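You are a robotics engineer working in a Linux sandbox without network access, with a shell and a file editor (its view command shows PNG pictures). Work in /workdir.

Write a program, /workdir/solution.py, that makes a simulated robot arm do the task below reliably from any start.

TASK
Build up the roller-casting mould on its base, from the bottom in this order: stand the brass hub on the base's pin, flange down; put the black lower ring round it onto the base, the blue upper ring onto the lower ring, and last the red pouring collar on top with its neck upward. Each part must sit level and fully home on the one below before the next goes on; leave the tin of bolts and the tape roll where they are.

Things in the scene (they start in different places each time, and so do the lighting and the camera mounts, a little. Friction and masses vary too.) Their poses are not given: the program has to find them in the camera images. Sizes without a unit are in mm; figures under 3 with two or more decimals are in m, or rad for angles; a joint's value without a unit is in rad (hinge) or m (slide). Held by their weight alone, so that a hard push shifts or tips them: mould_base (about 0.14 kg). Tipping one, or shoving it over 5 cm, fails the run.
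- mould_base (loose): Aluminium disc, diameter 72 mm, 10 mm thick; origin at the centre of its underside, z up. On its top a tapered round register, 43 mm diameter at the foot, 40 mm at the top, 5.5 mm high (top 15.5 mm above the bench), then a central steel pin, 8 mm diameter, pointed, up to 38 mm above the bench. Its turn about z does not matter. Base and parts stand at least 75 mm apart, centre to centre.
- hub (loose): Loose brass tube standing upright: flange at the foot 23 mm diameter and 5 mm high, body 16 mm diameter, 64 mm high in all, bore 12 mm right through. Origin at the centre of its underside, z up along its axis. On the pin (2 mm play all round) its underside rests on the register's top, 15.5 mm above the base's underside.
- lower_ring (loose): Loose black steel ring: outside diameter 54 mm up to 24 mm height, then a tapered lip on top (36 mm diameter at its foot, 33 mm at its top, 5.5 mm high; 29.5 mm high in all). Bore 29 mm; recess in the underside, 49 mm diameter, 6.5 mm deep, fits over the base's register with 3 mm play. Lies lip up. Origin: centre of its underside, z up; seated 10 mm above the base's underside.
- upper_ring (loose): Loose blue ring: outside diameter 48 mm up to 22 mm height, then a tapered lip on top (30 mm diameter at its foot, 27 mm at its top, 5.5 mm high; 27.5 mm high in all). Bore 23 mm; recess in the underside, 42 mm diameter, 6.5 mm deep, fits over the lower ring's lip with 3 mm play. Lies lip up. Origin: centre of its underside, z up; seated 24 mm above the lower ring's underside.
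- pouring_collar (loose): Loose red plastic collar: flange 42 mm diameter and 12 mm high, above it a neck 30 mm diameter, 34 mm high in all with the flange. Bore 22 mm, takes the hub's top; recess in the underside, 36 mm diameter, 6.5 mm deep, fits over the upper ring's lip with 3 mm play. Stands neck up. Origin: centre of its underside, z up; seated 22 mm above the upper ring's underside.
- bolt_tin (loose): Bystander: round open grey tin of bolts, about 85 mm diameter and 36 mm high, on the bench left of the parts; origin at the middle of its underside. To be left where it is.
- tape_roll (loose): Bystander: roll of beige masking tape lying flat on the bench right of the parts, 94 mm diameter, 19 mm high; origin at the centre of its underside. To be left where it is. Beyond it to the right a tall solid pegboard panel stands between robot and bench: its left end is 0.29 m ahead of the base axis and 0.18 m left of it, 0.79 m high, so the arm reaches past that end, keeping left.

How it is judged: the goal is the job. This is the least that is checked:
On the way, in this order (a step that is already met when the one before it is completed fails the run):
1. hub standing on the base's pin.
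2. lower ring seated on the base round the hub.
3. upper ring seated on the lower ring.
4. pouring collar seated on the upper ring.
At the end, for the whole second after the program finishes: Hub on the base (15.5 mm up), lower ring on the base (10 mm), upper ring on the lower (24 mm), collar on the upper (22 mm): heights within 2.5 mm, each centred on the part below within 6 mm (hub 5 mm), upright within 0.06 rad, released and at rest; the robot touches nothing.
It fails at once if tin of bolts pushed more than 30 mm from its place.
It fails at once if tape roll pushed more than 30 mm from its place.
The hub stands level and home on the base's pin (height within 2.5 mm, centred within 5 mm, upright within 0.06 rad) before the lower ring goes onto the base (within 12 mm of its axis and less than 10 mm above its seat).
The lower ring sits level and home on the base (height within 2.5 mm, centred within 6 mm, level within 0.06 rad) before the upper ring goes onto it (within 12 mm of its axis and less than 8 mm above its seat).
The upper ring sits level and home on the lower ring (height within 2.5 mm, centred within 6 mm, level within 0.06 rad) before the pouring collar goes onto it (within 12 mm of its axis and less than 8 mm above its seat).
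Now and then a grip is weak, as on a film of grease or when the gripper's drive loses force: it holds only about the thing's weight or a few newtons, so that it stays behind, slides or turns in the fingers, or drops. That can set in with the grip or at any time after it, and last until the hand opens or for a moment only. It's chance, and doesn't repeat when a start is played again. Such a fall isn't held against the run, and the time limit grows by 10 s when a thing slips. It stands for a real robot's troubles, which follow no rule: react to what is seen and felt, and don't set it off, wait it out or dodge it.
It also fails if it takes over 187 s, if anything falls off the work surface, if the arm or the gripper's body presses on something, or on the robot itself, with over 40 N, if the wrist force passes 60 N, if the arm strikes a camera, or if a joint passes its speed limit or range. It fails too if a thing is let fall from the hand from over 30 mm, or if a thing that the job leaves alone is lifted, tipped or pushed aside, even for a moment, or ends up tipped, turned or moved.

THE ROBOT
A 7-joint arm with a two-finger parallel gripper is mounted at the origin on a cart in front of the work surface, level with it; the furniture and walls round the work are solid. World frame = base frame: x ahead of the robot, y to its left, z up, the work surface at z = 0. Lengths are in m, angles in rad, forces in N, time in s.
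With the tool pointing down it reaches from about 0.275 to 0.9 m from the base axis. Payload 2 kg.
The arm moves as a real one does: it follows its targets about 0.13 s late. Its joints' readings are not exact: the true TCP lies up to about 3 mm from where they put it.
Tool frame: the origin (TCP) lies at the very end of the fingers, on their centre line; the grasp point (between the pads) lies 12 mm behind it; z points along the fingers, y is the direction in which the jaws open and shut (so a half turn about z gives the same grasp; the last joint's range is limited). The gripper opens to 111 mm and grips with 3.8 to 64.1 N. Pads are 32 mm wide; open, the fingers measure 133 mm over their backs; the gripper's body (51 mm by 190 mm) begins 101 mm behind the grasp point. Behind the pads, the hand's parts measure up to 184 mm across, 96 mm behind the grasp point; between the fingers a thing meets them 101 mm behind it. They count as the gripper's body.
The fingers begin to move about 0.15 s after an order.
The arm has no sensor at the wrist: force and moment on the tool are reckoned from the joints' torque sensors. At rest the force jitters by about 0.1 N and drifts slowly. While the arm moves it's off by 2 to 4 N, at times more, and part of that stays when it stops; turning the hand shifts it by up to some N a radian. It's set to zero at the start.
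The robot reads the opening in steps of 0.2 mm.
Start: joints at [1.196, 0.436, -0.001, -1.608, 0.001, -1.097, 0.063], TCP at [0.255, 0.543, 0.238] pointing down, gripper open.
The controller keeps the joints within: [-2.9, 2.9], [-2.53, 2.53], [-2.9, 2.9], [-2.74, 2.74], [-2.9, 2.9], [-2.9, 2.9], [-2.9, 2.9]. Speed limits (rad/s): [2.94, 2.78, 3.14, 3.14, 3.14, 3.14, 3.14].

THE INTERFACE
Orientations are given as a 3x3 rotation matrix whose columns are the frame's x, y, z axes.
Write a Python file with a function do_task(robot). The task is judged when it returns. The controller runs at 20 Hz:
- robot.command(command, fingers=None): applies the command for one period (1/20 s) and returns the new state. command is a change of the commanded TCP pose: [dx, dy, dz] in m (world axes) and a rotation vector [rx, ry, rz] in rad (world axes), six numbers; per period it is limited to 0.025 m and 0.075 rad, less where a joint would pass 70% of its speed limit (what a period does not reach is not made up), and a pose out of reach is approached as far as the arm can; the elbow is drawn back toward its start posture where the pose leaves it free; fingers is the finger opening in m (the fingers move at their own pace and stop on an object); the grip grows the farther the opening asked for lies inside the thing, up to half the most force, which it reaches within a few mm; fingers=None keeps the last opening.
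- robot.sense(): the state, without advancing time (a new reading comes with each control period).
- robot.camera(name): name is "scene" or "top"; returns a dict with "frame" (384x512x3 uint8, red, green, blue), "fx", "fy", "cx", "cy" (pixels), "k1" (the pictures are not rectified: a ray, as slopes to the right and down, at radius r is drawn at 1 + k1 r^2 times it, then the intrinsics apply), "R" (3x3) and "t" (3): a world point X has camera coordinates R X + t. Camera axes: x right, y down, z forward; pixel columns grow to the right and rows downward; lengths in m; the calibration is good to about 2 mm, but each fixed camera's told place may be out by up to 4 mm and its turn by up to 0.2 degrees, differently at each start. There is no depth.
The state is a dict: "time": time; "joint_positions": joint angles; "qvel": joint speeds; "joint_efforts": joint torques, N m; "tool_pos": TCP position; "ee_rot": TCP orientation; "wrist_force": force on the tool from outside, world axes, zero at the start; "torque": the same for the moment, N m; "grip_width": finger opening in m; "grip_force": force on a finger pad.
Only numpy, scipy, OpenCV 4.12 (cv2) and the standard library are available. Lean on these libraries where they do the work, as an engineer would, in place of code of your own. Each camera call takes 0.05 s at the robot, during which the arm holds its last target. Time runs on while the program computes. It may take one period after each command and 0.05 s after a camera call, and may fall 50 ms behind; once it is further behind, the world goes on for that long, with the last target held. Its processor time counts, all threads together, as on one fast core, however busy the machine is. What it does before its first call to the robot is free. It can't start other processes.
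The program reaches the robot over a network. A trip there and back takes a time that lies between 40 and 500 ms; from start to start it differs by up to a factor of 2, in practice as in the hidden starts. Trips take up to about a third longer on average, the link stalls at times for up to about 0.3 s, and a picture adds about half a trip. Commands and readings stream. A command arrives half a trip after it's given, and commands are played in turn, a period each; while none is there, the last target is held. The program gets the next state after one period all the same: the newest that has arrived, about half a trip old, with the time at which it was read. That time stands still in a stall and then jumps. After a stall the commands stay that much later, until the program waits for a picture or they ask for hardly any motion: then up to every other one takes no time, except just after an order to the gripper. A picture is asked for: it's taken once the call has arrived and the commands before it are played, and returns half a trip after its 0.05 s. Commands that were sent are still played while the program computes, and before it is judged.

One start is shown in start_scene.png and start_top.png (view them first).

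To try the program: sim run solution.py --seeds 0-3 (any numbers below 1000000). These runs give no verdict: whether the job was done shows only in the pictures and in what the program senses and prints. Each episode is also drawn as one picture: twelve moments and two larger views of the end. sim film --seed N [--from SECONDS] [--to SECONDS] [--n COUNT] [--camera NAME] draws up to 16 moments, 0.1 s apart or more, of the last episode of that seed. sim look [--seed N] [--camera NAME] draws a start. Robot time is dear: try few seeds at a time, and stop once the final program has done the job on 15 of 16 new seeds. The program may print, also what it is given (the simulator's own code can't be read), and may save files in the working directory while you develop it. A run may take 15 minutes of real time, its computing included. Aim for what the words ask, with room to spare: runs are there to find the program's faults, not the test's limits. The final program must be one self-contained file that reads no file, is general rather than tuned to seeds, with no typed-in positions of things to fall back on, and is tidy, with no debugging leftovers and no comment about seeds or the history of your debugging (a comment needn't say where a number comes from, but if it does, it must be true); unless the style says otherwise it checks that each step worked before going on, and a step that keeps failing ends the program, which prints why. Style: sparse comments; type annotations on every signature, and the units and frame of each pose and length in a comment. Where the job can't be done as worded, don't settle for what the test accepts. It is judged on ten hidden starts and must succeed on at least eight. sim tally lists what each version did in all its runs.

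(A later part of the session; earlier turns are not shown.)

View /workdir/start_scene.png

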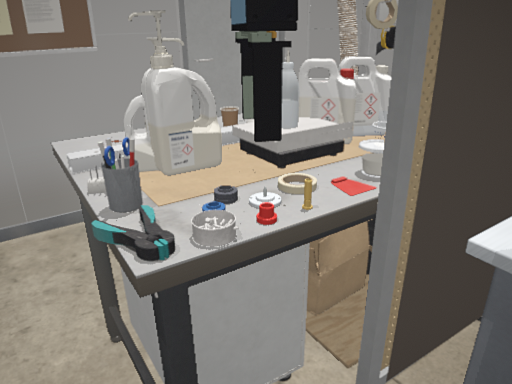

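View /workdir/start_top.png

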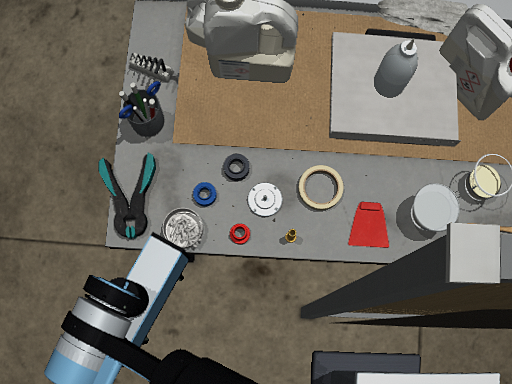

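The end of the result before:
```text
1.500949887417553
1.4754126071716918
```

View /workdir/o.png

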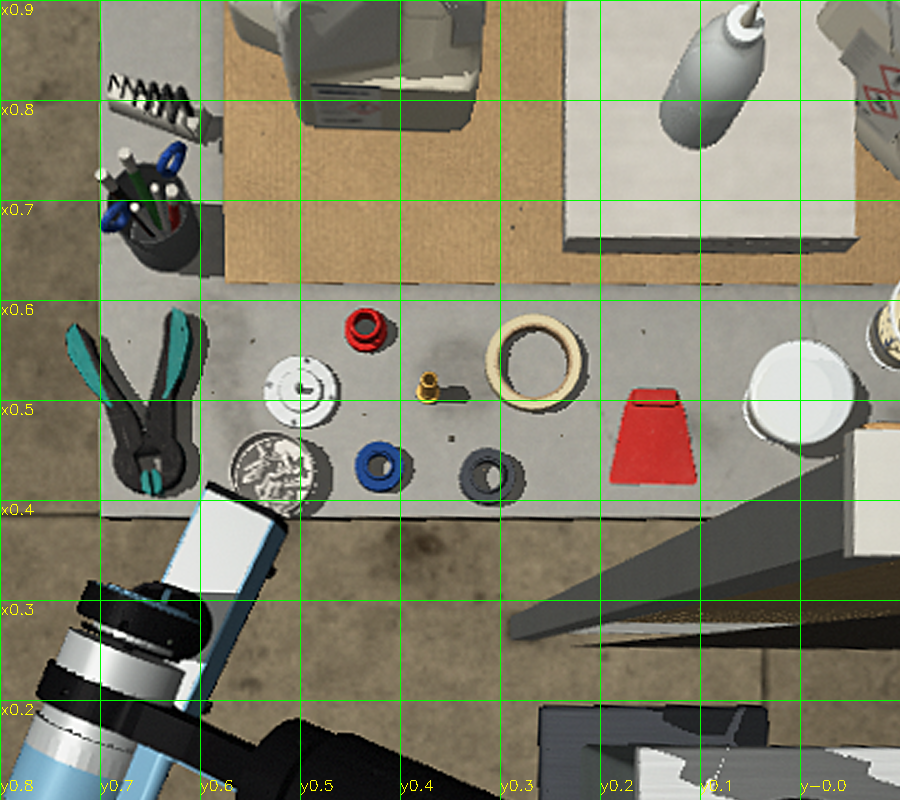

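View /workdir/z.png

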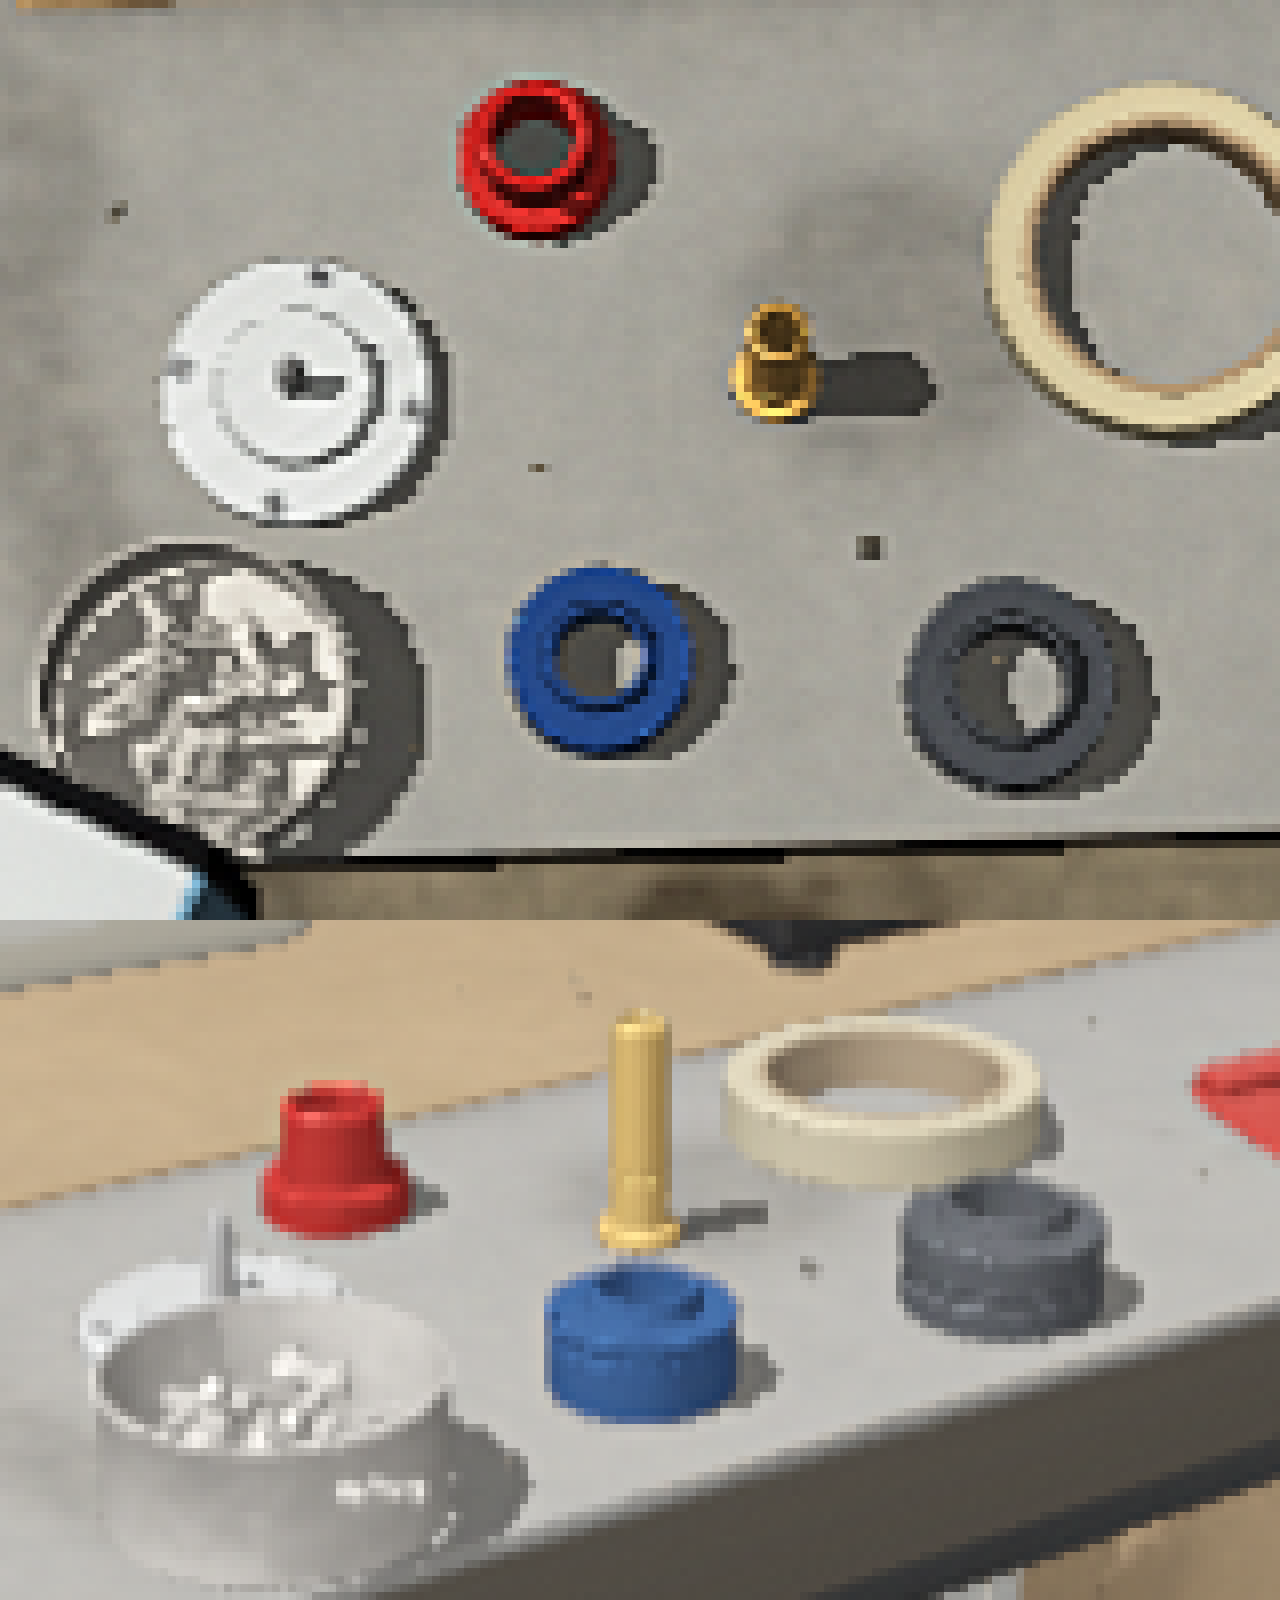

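```bash
cd /workdir; cat > probe2.py <<'E'
import numpy as np, pickle
from scipy.spatial.transform import Rotation as Ro
def down(yaw):
    y=np.array([np.cos(yaw),np.sin(yaw),0]); z=np.array([0,0,-1.]); return np.column_stack([np.cross(y,z),y,z])
def do_task(robot):
    s=robot.sense(); P=[s['tool_pos'].copy(),s['ee_rot'].copy()]; log=[]; pics=[]
    def step(p,R,f=None):
        s=robot.command(np.r_[p-P[0],Ro.from_matrix(R@P[1].T).as_rotvec()],f); P[0]=p;P[1]=R
        log.append(dict(s,cp=p,cR=R,f=f)); return s
    def move(p,R,v=.15,f=None):
        p=np.array(p,float);p0,R0=P; rv=Ro.from_matrix(R@R0.T).as_rotvec()
        n=int(max(np.linalg.norm(p-p0)/v,np.linalg.norm(rv)/.9,.3)*20*1.5)
        for i in range(1,n+1):
            u=i/n;u=u*u*(3-2*u); step(p0+u*(p-p0),Ro.from_rotvec(u*rv).as_matrix()@R0,f)
    def hold(n,f=None):
        for i in range(n): s=step(*P,f)
        return s
    def pic(tag):
        s=hold(14); pics.append(dict(tag=tag,s=s,top=robot.camera('top'),scene=robot.camera('scene')))
        print(tag,round(s['time'],2),((s['tool_pos']-P[0])*1e3).round(2),s['joint_positions'].round(2),s['wrist_force'].round(1),s['grip_width'])
    y0=-0.5
    move([.58,.54,.12],down(y0)); pic('a')
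    hold(30,0.0); pic('closed')
    move([.58,.54,.015],down(y0)); f0=hold(15)['wrist_force']
    for i in range(120):
        s=step(P[0]-[0,0,.0002],P[1])
        if s['wrist_force'][2]-f0[2]>5: break
    pic('touch')
    move([.58,.54,.11],down(y0),f=.06)
    move([.5,.42,.11],down(y0)); pic('mid')
    move([.43,.38,.11],down(y0),.08); pic('b')
    move([.43,.34,.11],down(y0),.04); pic('c')
    move([.43,.31,.11],down(y0),.03); pic('d')
    move([.43,.31,.11],down(y0+1.57)); pic('e')
    move([.43,.42,.11],down(y0-1.57)); pic('f')
    pickle.dump((log,pics),open('data/probe2.pkl','wb'))
E
sim run probe2.py --seeds 0; ls pics
```

```text
seed 0: ran (46.23 s)
  peaks (forces smoothed over 0.04 s; joint_speed as a share of its limit): {'wrist_N': 21.38, 'joint_speed': 0.27}
  printed:
    a 3.92 [-0.05  0.64  0.67] [ 0.75  0.86  0.09 -1.14 -0.07 -1.15 -0.23] [-1.9 -0.  -1.1] 0.11115
    closed 7.6 [0.22 0.4  0.3 ] [ 0.75  0.86  0.11 -1.14 -0.09 -1.15 -0.22] [-0.8  0.6 -1. ] 0.000468
    touch 15.78 [0.27 0.34 3.02] [ 0.75  0.98  0.1  -1.2  -0.1  -0.96 -0.21] [-5.9 -2.7 20.9] 0.000468
    mid 20.38 [0.76 0.52 0.61] [ 0.73  0.65  0.03 -1.59 -0.03 -0.9  -0.29] [ 0.2  0.2 -1.1] 0.059904
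    b 23.79 [0.9  0.87 0.47] [ 0.8   0.54 -0.01 -1.8   0.01 -0.8  -0.29] [ 0.5  0.4 -0.9] 0.059904
    c 27.54 [0.3  0.48 0.35] [ 0.76  0.51 -0.03 -1.87  0.02 -0.77 -0.35] [ 0.2  2.2 -0.1] 0.059904
    d 31.32 [0.33 0.35 0.35] [ 0.73  0.49 -0.05 -1.91  0.03 -0.75 -0.41] [ 0.8  1.4 -1.1] 0.059904
    e 35.88 [ 0.78 -0.67  0.77] [ 0.55  0.45  0.19 -1.97 -0.12 -0.74 -1.83] [-9.3 -3.9 -0.3] 0.059904
    f 43.24 [0.32 0.5  0.47] [ 1.05  0.67 -0.33 -1.65  0.26 -0.87  1.12] [ 3.4 -7.  -0.4] 0.059904
seed 0 drawn, picture: /workdir/pics/film_11_0.png
1 run
film_11_0.png
look_1.png
```

View /workdir/pics/film_11_0.png

```bash
cd /workdir; cat > v3.py <<'E'
import pickle,cv2,numpy as np
log,pics=pickle.load(open('data/probe2.pkl','rb'))
sel=[p for p in pics if p['tag'] in('a','touch','mid','d','e','f')]
rows=[np.hstack([p['top']['frame'],p['scene']['frame']]) for p in sel]
cv2.imwrite('z.png',np.vstack([np.hstack(rows[i:i+2]) for i in(0,2,4)])[...,::-1])
for i,s in enumerate(log):
    if 60<i<290 : print(i,round(s['time'],3),(s['cp']*1e3).round(1),((s['tool_pos']-s['cp'])*1e3).round(2),s['wrist_force'].round(1),round(s['grip_width']*1e3,1),round(s['grip_force'],1),s['f'])
E
python3 v3.py; python3 -c "import matplotlib; print('mpl')"
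```

View /workdir/z.png

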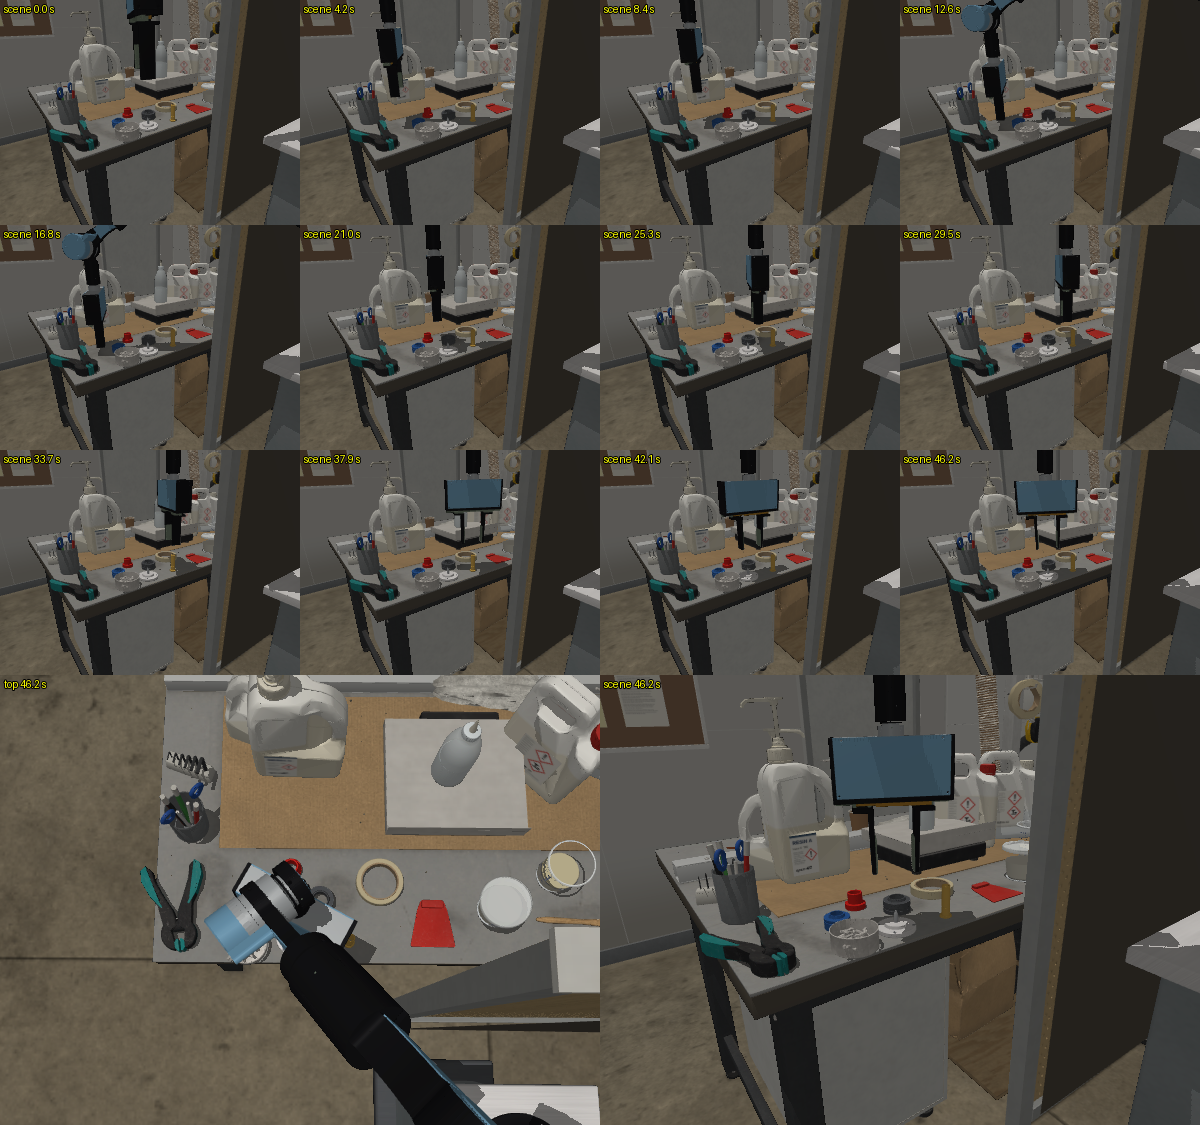

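```text
61 2.858 [570.6 540.1 123.4] [-49.96   0.85  18.47] [-2.5  0.3 -0.3] 111.2 0.0 None
62 2.892 [573.  540.1 122.5] [-48.68   0.84  18.  ] [-1.1  0.7 -0.2] 111.2 0.0 None
63 2.942 [575.1 540.  121.8] [-45.38   0.81  16.8 ] [-0.1  0.9  0.7] 111.2 0.0 None
64 2.992 [576.8 540.  121.1] [-41.94   0.78  15.54] [-1.9  1.2 -1. ] 111.2 0.0 None
65 3.108 [578.2 540.  120.7] [-32.11   0.67  11.96] [-0.8  0.5 -1. ] 111.2 0.0 None
66 3.158 [579.2 540.  120.3] [-28.71   0.65  10.71] [-1.4 -0.5 -0.9] 111.2 0.0 None
67 3.158 [579.8 540.  120.1] [-29.31   0.65  10.93] [-1.4 -0.5 -0.9] 111.2 0.0 None
68 3.192 [580. 540. 120.] [-26.72   0.62   9.99] [-1.5 -0.3  0. ] 111.2 0.0 None
69 3.242 [580. 540. 120.] [-22.76   0.59   8.55] [-1.4  0.1  0.7] 111.2 0.0 None
70 3.292 [580. 540. 120.] [-19.08   0.55   7.21] [-2.1  0.6  0.1] 111.2 0.0 None
71 3.342 [580. 540. 120.] [-15.69   0.51   5.97] [-2.3  0.4 -0.3] 111.2 0.0 None
72 3.392 [580. 540. 120.] [-12.6    0.49   4.84] [-2.3  0.2 -0. ] 111.2 0.0 None
73 3.442 [580. 540. 120.] [-9.82  0.45  3.83] [-2.9  0.3 -0.3] 111.2 0.0 None
74 3.533 [580. 540. 120.] [-5.58  0.41  2.28] [-2.5  2.1 -0.5] 111.2 0.0 None
75 3.583 [580. 540. 120.] [-3.75  0.39  1.62] [-2.1  1.  -0.4] 111.2 0.0 None
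76 3.658 [580. 540. 120.] [-1.72  0.36  0.86] [-1.3 -0.3 -1.5] 111.2 0.0 None
77 3.708 [580. 540. 120.] [-0.99  0.32  0.54] [-1.7  0.3 -1.2] 111.2 0.0 None
78 3.758 [580. 540. 120.] [-0.62  0.28  0.44] [-1.9  0.6 -1.6] 111.2 0.0 None
79 3.817 [580. 540. 120.] [-0.3   0.38  0.53] [-1.4 -0.2 -1.1] 111.2 0.0 None
80 3.867 [580. 540. 120.] [-0.12  0.52  0.64] [-2.1 -0.3 -1.1] 111.2 0.0 None
81 3.917 [580. 540. 120.] [-0.05  0.64  0.67] [-1.9 -0.  -1.1] 111.2 0.0 None
82 3.917 [580. 540. 120.] [-0.05  0.64  0.67] [-1.9 -0.  -1.1] 111.2 0.0 None
83 5.417 [580. 540. 120.] [0.17 0.27 0.08] [-1.8  0.2 -0.5] 111.2 0.0 0.0
84 5.467 [580. 540. 120.] [0.19 0.29 0.18] [-1.8  0.1 -0.3] 111.2 0.0 0.0
85 5.517 [580. 540. 120.] [0.2  0.31 0.27] [-1.6 -0.3 -0.6] 111.2 0.0 0.0
86 5.567 [580. 540. 120.] [0.21 0.31 0.31] [-1.6 -0.2 -0.7] 111.2 0.0 0.0
87 5.575 [580. 540. 120.] [0.21 0.31 0.31] [-1.5 -0.1 -0.8] 111.2 0.0 0.0
88 5.592 [580. 540. 120.] [0.21 0.31 0.32] [-1.8 -0.1 -0.8] 111.2 0.0 0.0
89 5.642 [580. 540. 120.] [0.21 0.31 0.32] [-1.6 -0.1 -0.8] 111.2 0.0 0.0
90 5.692 [580. 540. 120.] [0.21 0.31 0.32] [-1.7 -0.2 -0.8] 111.2 0.0 0.0
91 5.833 [580. 540. 120.] [0.21 0.31 0.33] [-1.6 -0.1 -0.8] 111.2 0.0 0.0
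92 5.875 [580. 540. 120.] [0.21 0.31 0.32] [-1.6 -0.2 -0.7] 111.2 0.0 0.0
93 5.875 [580. 540. 120.] [0.21 0.31 0.32] [-1.6 -0.2 -0.7] 111.2 0.0 0.0
94 5.917 [580. 540. 120.] [0.22 0.31 0.33] [-1.5 -0.3 -0.8] 111.2 0.0 0.0
95 5.967 [580. 540. 120.] [0.21 0.36 0.32] [-1.5 -0.4 -0.5] 111.2 0.0 0.0
96 6.017 [580. 540. 120.] [0.13 0.4  0.25] [-1.6  0.2 -0.8] 104.8 0.0 0.0
97 6.125 [580. 540. 120.] [0.05 0.42 0.24] [-1.4  0.3 -1.2] 77.5 0.0 0.0
98 6.175 [580. 540. 120.] [0.09 0.4  0.3 ] [-1.2  0.5 -1. ] 63.2 0.0 0.0
99 6.175 [580. 540. 120.] [0.09 0.4  0.3 ] [-1.2  0.5 -1. ] 63.2 0.0 0.0
100 6.183 [580. 540. 120.] [0.09 0.39 0.3 ] [-1.2  0.4 -1.1] 60.8 0.0 0.0
101 6.233 [580. 540. 120.] [0.15 0.36 0.36] [-1.1  0.  -1.1] 46.3 0.0 0.0
102 6.283 [580. 540. 120.] [0.19 0.32 0.38] [-1.1  0.3 -1.5] 32.1 0.0 0.0
103 6.425 [580. 540. 120.] [0.23 0.36 0.34] [-1.   0.3 -1.2] 2.6 0.0 0.0
104 6.475 [580. 540. 120.] [0.23 0.37 0.32] [-1.   0.6 -0.9] 0.9 0.0 0.0
105 6.542 [580. 540. 120.] [0.22 0.37 0.3 ] [-1.   0.4 -1. ] 0.5 0.0 0.0
106 6.592 [580. 540. 120.] [0.22 0.37 0.3 ] [-1.   0.4 -1. ] 0.5 0.0 0.0
107 6.625 [580. 540. 120.] [0.22 0.37 0.3 ] [-1.1  0.3 -1. ] 0.5 0.0 0.0
108 6.625 [580. 540. 120.] [0.22 0.37 0.3 ] [-1.1  0.3 -1. ] 0.5 0.0 0.0
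109 6.667 [580. 540. 120.] [0.23 0.37 0.3 ] [-1.   0.3 -1. ] 0.5 0.0 0.0
110 6.717 [580. 540. 120.] [0.23 0.38 0.31] [-1.1  0.4 -1. ] 0.5 0.0 0.0
111 6.767 [580. 540. 120.] [0.23 0.37 0.31] [-1.   0.4 -1. ] 0.5 0.0 0.0
112 6.892 [580. 540. 120.] [0.24 0.38 0.31] [-1.   0.5 -0.9] 0.5 0.0 0.0
113 6.933 [580. 540. 120.] [0.23 0.39 0.31] [-1.   0.6 -0.9] 0.5 0.0 None
114 6.983 [580. 540. 120.] [0.23 0.39 0.31] [-1.2  0.6 -1. ] 0.5 0.0 None
115 7.033 [580. 540. 120.] [0.23 0.39 0.31] [-1.1  0.3 -1.1] 0.5 0.0 None
116 7.075 [580. 540. 120.] [0.24 0.38 0.31] [-1.2  0.6 -1. ] 0.5 0.0 None
117 7.092 [580. 540. 120.] [0.24 0.38 0.32] [-1.4  0.7 -1.1] 0.5 0.0 None
118 7.142 [580. 540. 120.] [0.25 0.38 0.32] [-1.2  0.7 -0.9] 0.5 0.0 None
119 7.192 [580. 540. 120.] [0.25 0.37 0.32] [-1.1  0.7 -0.9] 0.5 0.0 None
120 7.267 [580. 540. 120.] [0.24 0.38 0.31] [-1.3  0.8 -1. ] 0.5 0.0 None
121 7.317 [580. 540. 120.] [0.23 0.39 0.31] [-1.1  0.5 -1.1] 0.5 0.0 None
122 7.367 [580. 540. 120.] [0.24 0.38 0.31] [-1.1  0.6 -1.1] 0.5 0.0 None
123 7.425 [580. 540. 120.] [0.24 0.38 0.31] [-1.1  0.5 -1.2] 0.5 0.0 None
124 7.475 [580. 540. 120.] [0.23 0.39 0.3 ] [-0.9  0.5 -1.2] 0.5 0.0 None
125 7.525 [580. 540. 120.] [0.22 0.4  0.3 ] [-0.8  0.6 -1. ] 0.5 0.0 None
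126 7.6 [580. 540. 120.] [0.22 0.4  0.3 ] [-0.8  0.6 -1. ] 0.5 0.0 None
127 8.983 [580.  540.  119.3] [0.25 0.37 1.01] [-0.6  0.7 -0.8] 0.5 0.0 None
128 9.033 [580.  540.  117.3] [0.25 0.38 2.99] [-0.5  0.7 -0.8] 0.5 0.0 None
129 9.075 [580.  540.  114.2] [0.25 0.38 6.13] [-0.6  0.7 -0.8] 0.5 0.0 None
130 9.125 [580. 540. 110.] [ 0.25  0.37 10.29] [-0.6  0.8 -0.7] 0.5 0.0 None
131 9.175 [580. 540. 105.] [ 0.25  0.38 15.34] [-0.6  0.7 -0.7] 0.5 0.0 None
132 9.208 [580.  540.   99.2] [ 0.25  0.37 21.13] [-0.7  0.6 -0.8] 0.5 0.0 None
133 9.258 [580.  540.   92.8] [ 0.25  0.37 27.55] [-0.7  0.7 -0.8] 0.5 0.0 None
134 9.308 [580.  540.   85.9] [ 0.24  0.38 34.43] [-0.6  0.6 -0.7] 0.5 0.0 None
135 9.367 [580.  540.   78.7] [ 0.25  0.38 41.64] [-0.4  0.7 -0.8] 0.5 0.0 None
136 9.417 [580.  540.   71.2] [ 0.28  0.41 49.05] [-0.8  0.3 -0.9] 0.5 0.0 None
137 9.45 [580.  540.   63.8] [ 0.34  0.5  56.44] [-1.   0.5 -0.7] 0.5 0.0 None
138 9.517 [580.  540.   56.3] [ 0.5   0.64 63.47] [-0.2 -0.1 -1.3] 0.5 0.0 None
139 9.567 [580.  540.   49.1] [ 0.48  0.62 70.4 ] [-0.7 -0.1 -0.6] 0.5 0.0 None
140 9.617 [580.  540.   42.2] [ 0.55  0.72 76.69] [-0.4 -0.6  0.1] 0.5 0.0 None
141 9.642 [580.  540.   35.8] [ 0.66  0.85 82.44] [-0.6 -1.1  0.7] 0.5 0.0 None
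142 9.667 [580. 540.  30.] [ 0.77  1.02 87.21] [-1.4 -1.8  1.7] 0.5 0.0 None
143 9.717 [580. 540.  25.] [ 0.86  1.28 89.05] [-0.3 -0.7  0.6] 0.5 0.0 None
144 9.767 [580.  540.   20.8] [ 0.68  1.38 88.47] [-1.7 -0.2  2. ] 0.5 0.0 None
145 9.867 [580.  540.   17.7] [4.000e-02 1.220e+00 7.885e+01] [-1.   0.6  0.4] 0.5 0.0 None
146 9.917 [580.  540.   15.7] [-1.00e-02  8.30e-01  7.36e+01] [ 0.1 -0.2  3.1] 0.5 0.0 None
147 9.975 [580. 540.  15.] [ 0.15  0.27 65.57] [-1.2 -0.9  1.1] 0.5 0.0 None
148 10.025 [580. 540.  15.] [ 0.34 -0.12 58.05] [-1.6  1.4 -0.4] 0.5 0.0 None
149 10.075 [580. 540.  15.] [ 0.43 -0.32 50.56] [0.2 1.3 0.2] 0.5 0.0 None
150 10.108 [580. 540.  15.] [ 0.43 -0.32 45.62] [-0.9  1.3  2.6] 0.5 0.0 None
151 10.158 [580. 540.  15.] [ 0.35 -0.25 38.36] [0.  0.1 0.9] 0.5 0.0 None
152 10.208 [580. 540.  15.] [ 0.21 -0.12 31.37] [-1.2 -0.4 -0.1] 0.5 0.0 None
153 10.267 [580. 540.  15.] [7.000e-02 1.000e-02 2.369e+01] [-0.1 -1.2  0.2] 0.5 0.0 None
154 10.317 [580. 540.  15.] [-0.03  0.08 17.67] [-0.5 -0.2  1.2] 0.5 0.0 None
155 10.367 [580. 540.  15.] [-0.11  0.11 12.32] [-1.2  0.3  1.2] 0.5 0.0 None
156 10.433 [580. 540.  15.] [-0.17  0.09  6.47] [-0.   0.4 -0.8] 0.5 0.0 None
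157 10.483 [580. 540.  15.] [-0.2   0.07  3.24] [-0.4  2.  -0.1] 0.5 0.0 None
158 10.533 [580. 540.  15.] [-0.22  0.05  1.15] [-1.2  0.5 -0.3] 0.5 0.0 None
159 10.575 [580. 540.  15.] [-0.18  0.08  0.3 ] [-0.9  0.5  0.5] 0.5 0.0 None
160 10.625 [580. 540.  15.] [-0.01  0.21  0.14] [-0.7  0.4  1.3] 0.5 0.0 None
161 10.675 [580. 540.  15.] [0.13 0.29 0.14] [-0.4  0.   0.9] 0.5 0.0 None
162 10.692 [580. 540.  15.] [0.17 0.32 0.15] [-0.2  0.3  1. ] 0.5 0.0 None
163 10.692 [580.  540.   14.8] [0.17 0.32 0.35] [-0.2  0.3  1. ] 0.5 0.0 None
164 10.742 [580.  540.   14.6] [0.21 0.34 0.54] [-0.4  0.1  1.2] 0.5 0.0 None
165 10.792 [580.  540.   14.4] [0.24 0.36 0.75] [-0.6  0.1  1.4] 0.5 0.0 None
166 10.842 [580.  540.   14.2] [0.26 0.37 0.96] [-0.5  0.3  1.6] 0.5 0.0 None
167 10.95 [580. 540.  14.] [0.29 0.35 1.16] [-0.5  0.3  1.4] 0.5 0.0 None
168 11.033 [580.  540.   13.8] [0.32 0.34 1.37] [-0.5  0.3  1.3] 0.5 0.0 None
169 11.083 [580.  540.   13.6] [0.3  0.32 1.54] [-0.6  0.2  0.9] 0.5 0.0 None
170 11.133 [580.  540.   13.4] [0.26 0.26 1.7 ] [-0.8 -0.   1. ] 0.5 0.0 None
171 11.175 [580.  540.   13.2] [0.24 0.22 1.87] [-1.   0.   0.8] 0.5 0.0 None
172 11.225 [580. 540.  13.] [0.23 0.2  2.06] [-0.9  0.   0.7] 0.5 0.0 None
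173 11.275 [580.  540.   12.8] [0.27 0.23 2.24] [-1.5  0.   0.5] 0.5 0.0 None
174 11.308 [580.  540.   12.6] [0.31 0.25 2.43] [-1.3  0.1  0.4] 0.5 0.0 None
175 11.358 [580.  540.   12.4] [0.35 0.29 2.61] [-1.6  0.2  0.3] 0.5 0.0 None
176 11.408 [580.  540.   12.2] [0.39 0.31 2.78] [-1.4  0.1  0.4] 0.5 0.0 None
177 11.45 [580. 540.  12.] [0.43 0.34 2.97] [-1.4  0.1  0.2] 0.5 0.0 None
178 11.483 [580.  540.   11.8] [0.46 0.37 3.16] [-1.5  0.1  0. ] 0.5 0.0 None
179 11.533 [580.  540.   11.6] [0.51 0.4  3.33] [-1.5  0.2  0.5] 0.5 0.0 None
180 11.583 [580.  540.   11.4] [0.5  0.5  3.49] [-1.1  0.3  0.1] 0.5 0.0 None
181 11.642 [580.  540.   11.2] [0.43 0.68 3.66] [-1.6  0.3  0.6] 0.5 0.0 None
182 11.692 [580. 540.  11.] [0.39 0.82 3.83] [-1.2  0.1  0.5] 0.5 0.0 None
183 11.742 [580.  540.   10.8] [0.37 0.89 3.91] [-0.8 -0.2  0.4] 0.5 0.0 None
184 11.75 [580.  540.   10.6] [0.36 0.89 4.07] [-0.8 -0.2  0.4] 0.5 0.0 None
185 11.792 [580.  540.   10.4] [0.35 0.9  4.03] [-0.4  0.2  0.1] 0.5 0.0 None
186 11.842 [580.  540.   10.2] [0.32 0.83 3.77] [-0.3 -0.2 -0.1] 0.5 0.0 None
187 11.892 [580. 540.  10.] [0.28 0.69 3.43] [ 0.7  0.  -0.1] 0.5 0.0 None
188 12.0 [580.  540.    9.8] [0.22 0.42 2.66] [ 0.7  0.1 -0.4] 0.5 0.0 None
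189 12.083 [580.  540.    9.6] [0.23 0.35 2.38] [ 0.4  0.1 -0.1] 0.5 0.0 None
190 12.133 [580.  540.    9.4] [0.25 0.35 2.38] [ 0.4  0.2 -0.2] 0.5 0.0 None
191 12.183 [580.  540.    9.2] [0.26 0.36 2.4 ] [ 0.4  0.3 -0.6] 0.5 0.0 None
192 12.208 [580. 540.   9.] [0.26 0.36 2.52] [ 0.3  0.3 -0.3] 0.5 0.0 None
193 12.258 [580.  540.    8.8] [0.25 0.37 2.59] [ 0.   0.6 -0.2] 0.5 0.0 None
194 12.308 [580.  540.    8.6] [0.25 0.38 2.67] [-0.2  0.8 -0.1] 0.5 0.0 None
195 12.375 [580.  540.    8.4] [0.26 0.41 2.69] [-0.4  0.9  0.6] 0.5 0.0 None
196 12.425 [580.  540.    8.2] [0.28 0.43 2.7 ] [-0.4  0.6 -0.1] 0.5 0.0 None
197 12.475 [580. 540.   8.] [0.28 0.43 2.61] [0.1 0.6 0.4] 0.5 0.0 None
198 12.525 [580.  540.    7.8] [0.24 0.41 2.52] [0.4 0.7 0.2] 0.5 0.0 None
199 12.575 [580.  540.    7.6] [0.2  0.4  2.44] [0.5 1.  0.5] 0.5 0.0 None
200 12.625 [580.  540.    7.4] [0.19 0.39 2.4 ] [0.4 1.  0.1] 0.5 0.0 None
201 12.658 [580.  540.    7.2] [0.18 0.39 2.46] [0.7 1.  0.5] 0.5 0.0 None
202 12.708 [580. 540.   7.] [0.19 0.39 2.49] [0.6 1.1 0.4] 0.5 0.0 None
203 12.758 [580.  540.    6.8] [0.2  0.4  2.53] [0.6 1.3 0.6] 0.5 0.0 None
204 12.825 [580.  540.    6.6] [0.22 0.43 2.5 ] [1.1 1.3 0.5] 0.5 0.0 None
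205 12.875 [580.  540.    6.4] [0.23 0.45 2.46] [0.7 0.9 0.7] 0.5 0.0 None
206 12.925 [580.  540.    6.2] [0.22 0.44 2.4 ] [0.8 0.5 0.6] 0.5 0.0 None
207 12.975 [580. 540.   6.] [0.17 0.42 2.38] [1.  0.1 0.7] 0.5 0.0 None
208 13.025 [580.  540.    5.8] [0.15 0.4  2.43] [0.8 0.  0.8] 0.5 0.0 None
209 13.075 [580.  540.    5.6] [0.17 0.4  2.53] [1.2 0.4 1. ] 0.5 0.0 None
210 13.125 [580.  540.    5.4] [0.25 0.38 2.63] [0.8 0.3 1.2] 0.5 0.0 None
211 13.175 [580.  540.    5.2] [0.32 0.36 2.65] [0.6 0.5 1.1] 0.5 0.0 None
212 13.225 [580. 540.   5.] [0.34 0.36 2.6 ] [ 0.7 -0.1  1. ] 0.5 0.0 None
213 13.258 [580.  540.    4.8] [0.33 0.34 2.61] [ 0.2 -0.3  0.5] 0.5 0.0 None
214 13.3 [580.  540.    4.6] [0.31 0.31 2.57] [ 0.  -0.9  0.5] 0.5 0.0 None
215 13.35 [580.  540.    4.4] [0.29 0.29 2.52] [-0.7 -0.5  1.1] 0.5 0.0 None
216 13.4 [580.  540.    4.2] [0.28 0.29 2.5 ] [-1.3 -0.2  0.9] 0.5 0.0 None
217 13.442 [580. 540.   4.] [0.26 0.29 2.55] [-1.6  0.4  0.8] 0.5 0.0 None
218 13.492 [580.  540.    3.8] [0.27 0.28 2.62] [-1.7  0.3  1. ] 0.5 0.0 None
219 13.542 [580.  540.    3.6] [0.29 0.31 2.7 ] [-1.5  0.6  1. ] 0.5 0.0 None
220 13.617 [580.  540.    3.4] [0.32 0.33 2.67] [-1.2 -0.   0.9] 0.5 0.0 None
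221 13.667 [580.  540.    3.2] [0.32 0.33 2.69] [-1.1 -0.1  0.7] 0.5 0.0 None
222 13.733 [580. 540.   3.] [0.31 0.33 2.62] [-0.4 -0.2  0.6] 0.5 0.0 None
223 13.783 [580.  540.    2.8] [0.29 0.31 2.61] [-0.3  0.1  0.5] 0.5 0.0 None
224 13.833 [580.  540.    2.6] [0.28 0.3  2.65] [-0.6 -0.1  0.6] 0.5 0.0 None
225 13.858 [580.  540.    2.4] [0.28 0.3  2.78] [-0.6  0.   1. ] 0.5 0.0 None
226 13.9 [580.  540.    2.2] [0.29 0.31 2.85] [-1.   0.7  1.1] 0.5 0.0 None
227 13.95 [580. 540.   2.] [0.31 0.34 2.86] [-1.6  0.5  1.1] 0.5 0.0 None
228 14.0 [580.  540.    1.8] [0.34 0.36 2.79] [-0.9  0.9  1.2] 0.5 0.0 None
229 14.008 [580.  540.    1.6] [0.34 0.36 2.94] [-1.   0.8  1. ] 0.5 0.0 None
230 14.058 [580.  540.    1.4] [0.32 0.35 2.8 ] [-1.3  1.3  0.9] 0.5 0.0 None
231 14.108 [580.  540.    1.2] [0.28 0.32 2.66] [-1.3  1.   1.1] 0.5 0.0 None
232 14.158 [580. 540.   1.] [0.25 0.3  2.58] [-1.1  0.9  0.9] 0.5 0.0 None
233 14.275 [580.  540.    0.8] [0.26 0.31 2.31] [-1.4  0.8  1.1] 0.5 0.0 None
234 14.308 [580.  540.    0.6] [0.27 0.32 2.4 ] [-1.4  0.8  1.1] 0.5 0.0 None
235 14.342 [5.8e+02 5.4e+02 4.0e-01] [0.29 0.33 2.49] [-1.4  0.5  1. ] 0.5 0.0 None
236 14.392 [5.8e+02 5.4e+02 2.0e-01] [0.3  0.33 2.52] [-1.3  0.4  1.1] 0.5 0.0 None
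237 14.442 [580. 540.  -0.] [0.29 0.35 2.53] [-0.9  0.1  1. ] 0.5 0.0 None
238 14.5 [ 5.8e+02  5.4e+02 -2.0e-01] [0.29 0.35 2.5 ] [-1.   0.3  1.4] 0.5 0.0 None
239 14.55 [ 5.8e+02  5.4e+02 -4.0e-01] [0.28 0.35 2.49] [-1.5 -0.1  1.1] 0.5 0.0 None
240 14.6 [580.  540.   -0.6] [0.28 0.35 2.48] [-1.1 -0.2  0.8] 0.5 0.0 None
241 14.667 [580.  540.   -0.8] [0.28 0.35 2.41] [-0.7  0.1  0.5] 0.5 0.0 None
242 14.717 [580. 540.  -1.] [0.27 0.36 2.4 ] [-1.1  0.2  0.3] 0.5 0.0 None
243 14.767 [580.  540.   -1.2] [0.27 0.35 2.4 ] [-0.7  0.3  0.3] 0.5 0.0 None
244 14.817 [580.  540.   -1.4] [0.26 0.35 2.39] [-0.7 -0.1  0.3] 0.5 0.0 None
245 14.867 [580.  540.   -1.6] [0.26 0.35 2.4 ] [-0.7 -0.1  0.5] 0.5 0.0 None
246 14.933 [580.  540.   -1.8] [0.26 0.36 2.49] [-1.3 -0.5  5.6] 0.5 2.7 None
247 14.983 [580. 540.  -2.] [0.27 0.36 2.69] [-1.4 -0.5  5.6] 0.5 2.6 None
248 15.033 [580.  540.   -2.2] [0.27 0.35 2.89] [-1.6 -0.8  5.9] 0.5 2.7 None
249 15.083 [580.  540.   -2.4] [0.26 0.36 3.07] [-2.3 -0.9  8.6] 0.5 4.0 None
250 15.133 [580.  540.   -2.4] [0.26 0.35 3.06] [-2.6 -1.1 10.2] 0.5 4.8 None
251 15.183 [580.  540.   -2.4] [0.27 0.35 3.06] [-2.8 -1.1 11.1] 0.5 5.2 None
252 15.217 [580.  540.   -2.4] [0.26 0.35 3.05] [-3.2 -1.2 12.2] 0.5 5.8 None
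253 15.242 [580.  540.   -2.4] [0.27 0.35 3.05] [-3.3 -1.2 12.8] 0.5 6.1 None
254 15.292 [580.  540.   -2.4] [0.27 0.35 3.05] [-3.5 -1.1 12.9] 0.5 6.1 None
255 15.342 [580.  540.   -2.4] [0.26 0.35 3.05] [-3.7 -1.4 13.1] 0.5 6.2 None
256 15.408 [580.  540.   -2.4] [0.27 0.35 3.03] [-4.5 -1.8 17. ] 0.5 8.2 None
257 15.458 [580.  540.   -2.4] [0.27 0.35 3.03] [-4.9 -2.  18.8] 0.5 9.1 None
258 15.508 [580.  540.   -2.4] [0.26 0.35 3.02] [-5.5 -2.3 19.7] 0.5 9.7 None
259 15.558 [580.  540.   -2.4] [0.27 0.35 3.02] [-5.9 -2.8 20.9] 0.5 10.2 None
260 15.608 [580.  540.   -2.4] [0.27 0.34 3.01] [-6.1 -2.8 21. ] 0.5 10.3 None
261 15.658 [580.  540.   -2.4] [0.26 0.35 3.02] [-5.9 -2.7 20.8] 0.5 10.3 None
262 15.725 [580.  540.   -2.4] [0.26 0.35 3.02] [-5.9 -2.8 21. ] 0.5 10.3 None
263 15.775 [580.  540.   -2.4] [0.27 0.34 3.02] [-5.9 -2.7 20.9] 0.5 10.3 None
264 17.15 [580.  540.   -1.7] [0.27 0.35 2.34] [-6.  -2.7 21. ] 0.5 10.3 0.06
265 17.292 [5.8e+02 5.4e+02 2.0e-01] [0.26 0.35 0.4 ] [-5.8 -2.8 21. ] 0.5 10.3 0.06
266 17.325 [580.  540.    3.3] [ 0.27  0.34 -2.69] [-5.9 -2.6 20.8] 0.5 10.3 0.06
267 17.358 [580.  540.    7.4] [ 0.27  0.34 -6.78] [-5.9 -2.7 20.9] 0.5 10.3 0.06
268 17.408 [580.  540.   12.4] [  0.26   0.34 -11.77] [-5.7 -2.7 20.9] 0.5 10.3 0.06
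269 17.458 [580.  540.   18.1] [  0.26   0.35 -17.5 ] [-5.9 -2.7 20.9] 0.5 10.3 0.06
270 17.517 [580.  540.   24.5] [  0.26   0.35 -23.88] [-5.9 -2.7 21. ] 0.5 10.3 0.06
271 17.567 [580.  540.   31.4] [  0.26   0.34 -30.77] [-5.9 -2.7 20.7] 0.5 10.3 0.06
272 17.617 [580.  540.   38.6] [  0.27   0.35 -38.03] [-5.9 -2.8 20.8] 0.5 10.3 0.06
273 17.667 [580.  540.   46.2] [  0.27   0.34 -45.54] [-6.  -2.9 20.9] 0.5 10.3 0.06
274 17.717 [580.  540.   53.8] [  0.27   0.35 -53.18] [-6.  -2.4 20. ] 0.5 9.9 0.06
275 17.767 [580.  540.   61.4] [  1.39  -0.22 -60.74] [ 5.  -3.2  5.2] 3.7 2.8 0.06
276 17.817 [580. 540.  69.] [  1.45  -0.28 -68.11] [-1.1  1.2 -0.6] 14.3 0.0 0.06
277 17.867 [580.  540.   76.2] [  0.41  -0.54 -74.31] [-0.6  0.8 -2.2] 27.4 0.0 0.06
278 17.917 [580.  540.   83.1] [ -1.16  -0.83 -78.76] [-0.5  0.2 -2.2] 41.2 0.0 0.06
279 18.0 [580.  540.   89.5] [ -0.78  -0.52 -79.16] [-0.1  0.8 -1. ] 56.6 0.0 0.06
280 18.05 [580.  540.   95.2] [ -0.47  -0.47 -80.33] [ 0.3  1.3 -1.7] 58.7 0.0 0.06
281 18.1 [580.  540.  100.2] [ -0.35  -0.5  -79.64] [-0.8 -0.4 -2.2] 59.7 0.0 0.06
282 18.15 [580.  540.  104.3] [ -0.36  -0.19 -77.01] [ 0.   0.1 -3.1] 59.9 0.0 0.06
283 18.2 [580.  540.  107.4] [ -0.26   0.25 -72.55] [-1.8 -1.  -3. ] 59.9 0.0 0.06
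284 18.25 [580.  540.  109.3] [-5.000e-02  6.200e-01 -6.649e+01] [-0.5  0.1 -2.7] 59.9 0.0 0.06
285 18.3 [580. 540. 110.] [  0.18   0.85 -59.03] [ 1.1 -0.7 -1.4] 59.9 0.0 0.06
286 18.35 [579.7 539.6 110. ] [  0.68   1.37 -51.04] [-1.  -0.1 -2.6] 59.9 0.0 None
287 18.375 [578.8 538.3 110. ] [  1.62   2.66 -47.14] [-0.5  1.  -1. ] 59.9 0.0 None
288 18.375 [577.4 536.2 110. ] [  3.01   4.75 -47.14] [-0.5  1.  -1. ] 59.9 0.0 None
289 18.458 [575.6 533.4 110. ] [  5.02   7.47 -34.8 ] [ 1.  -0.  -0.9] 59.9 0.0 None
Traceback (most recent call last):
  File "<string>", line 1, in <module>
    import matplotlib; print('mpl')
    ^^^^^^^^^^^^^^^^^
ModuleNotFoundError: No module named 'matplotlib'
```

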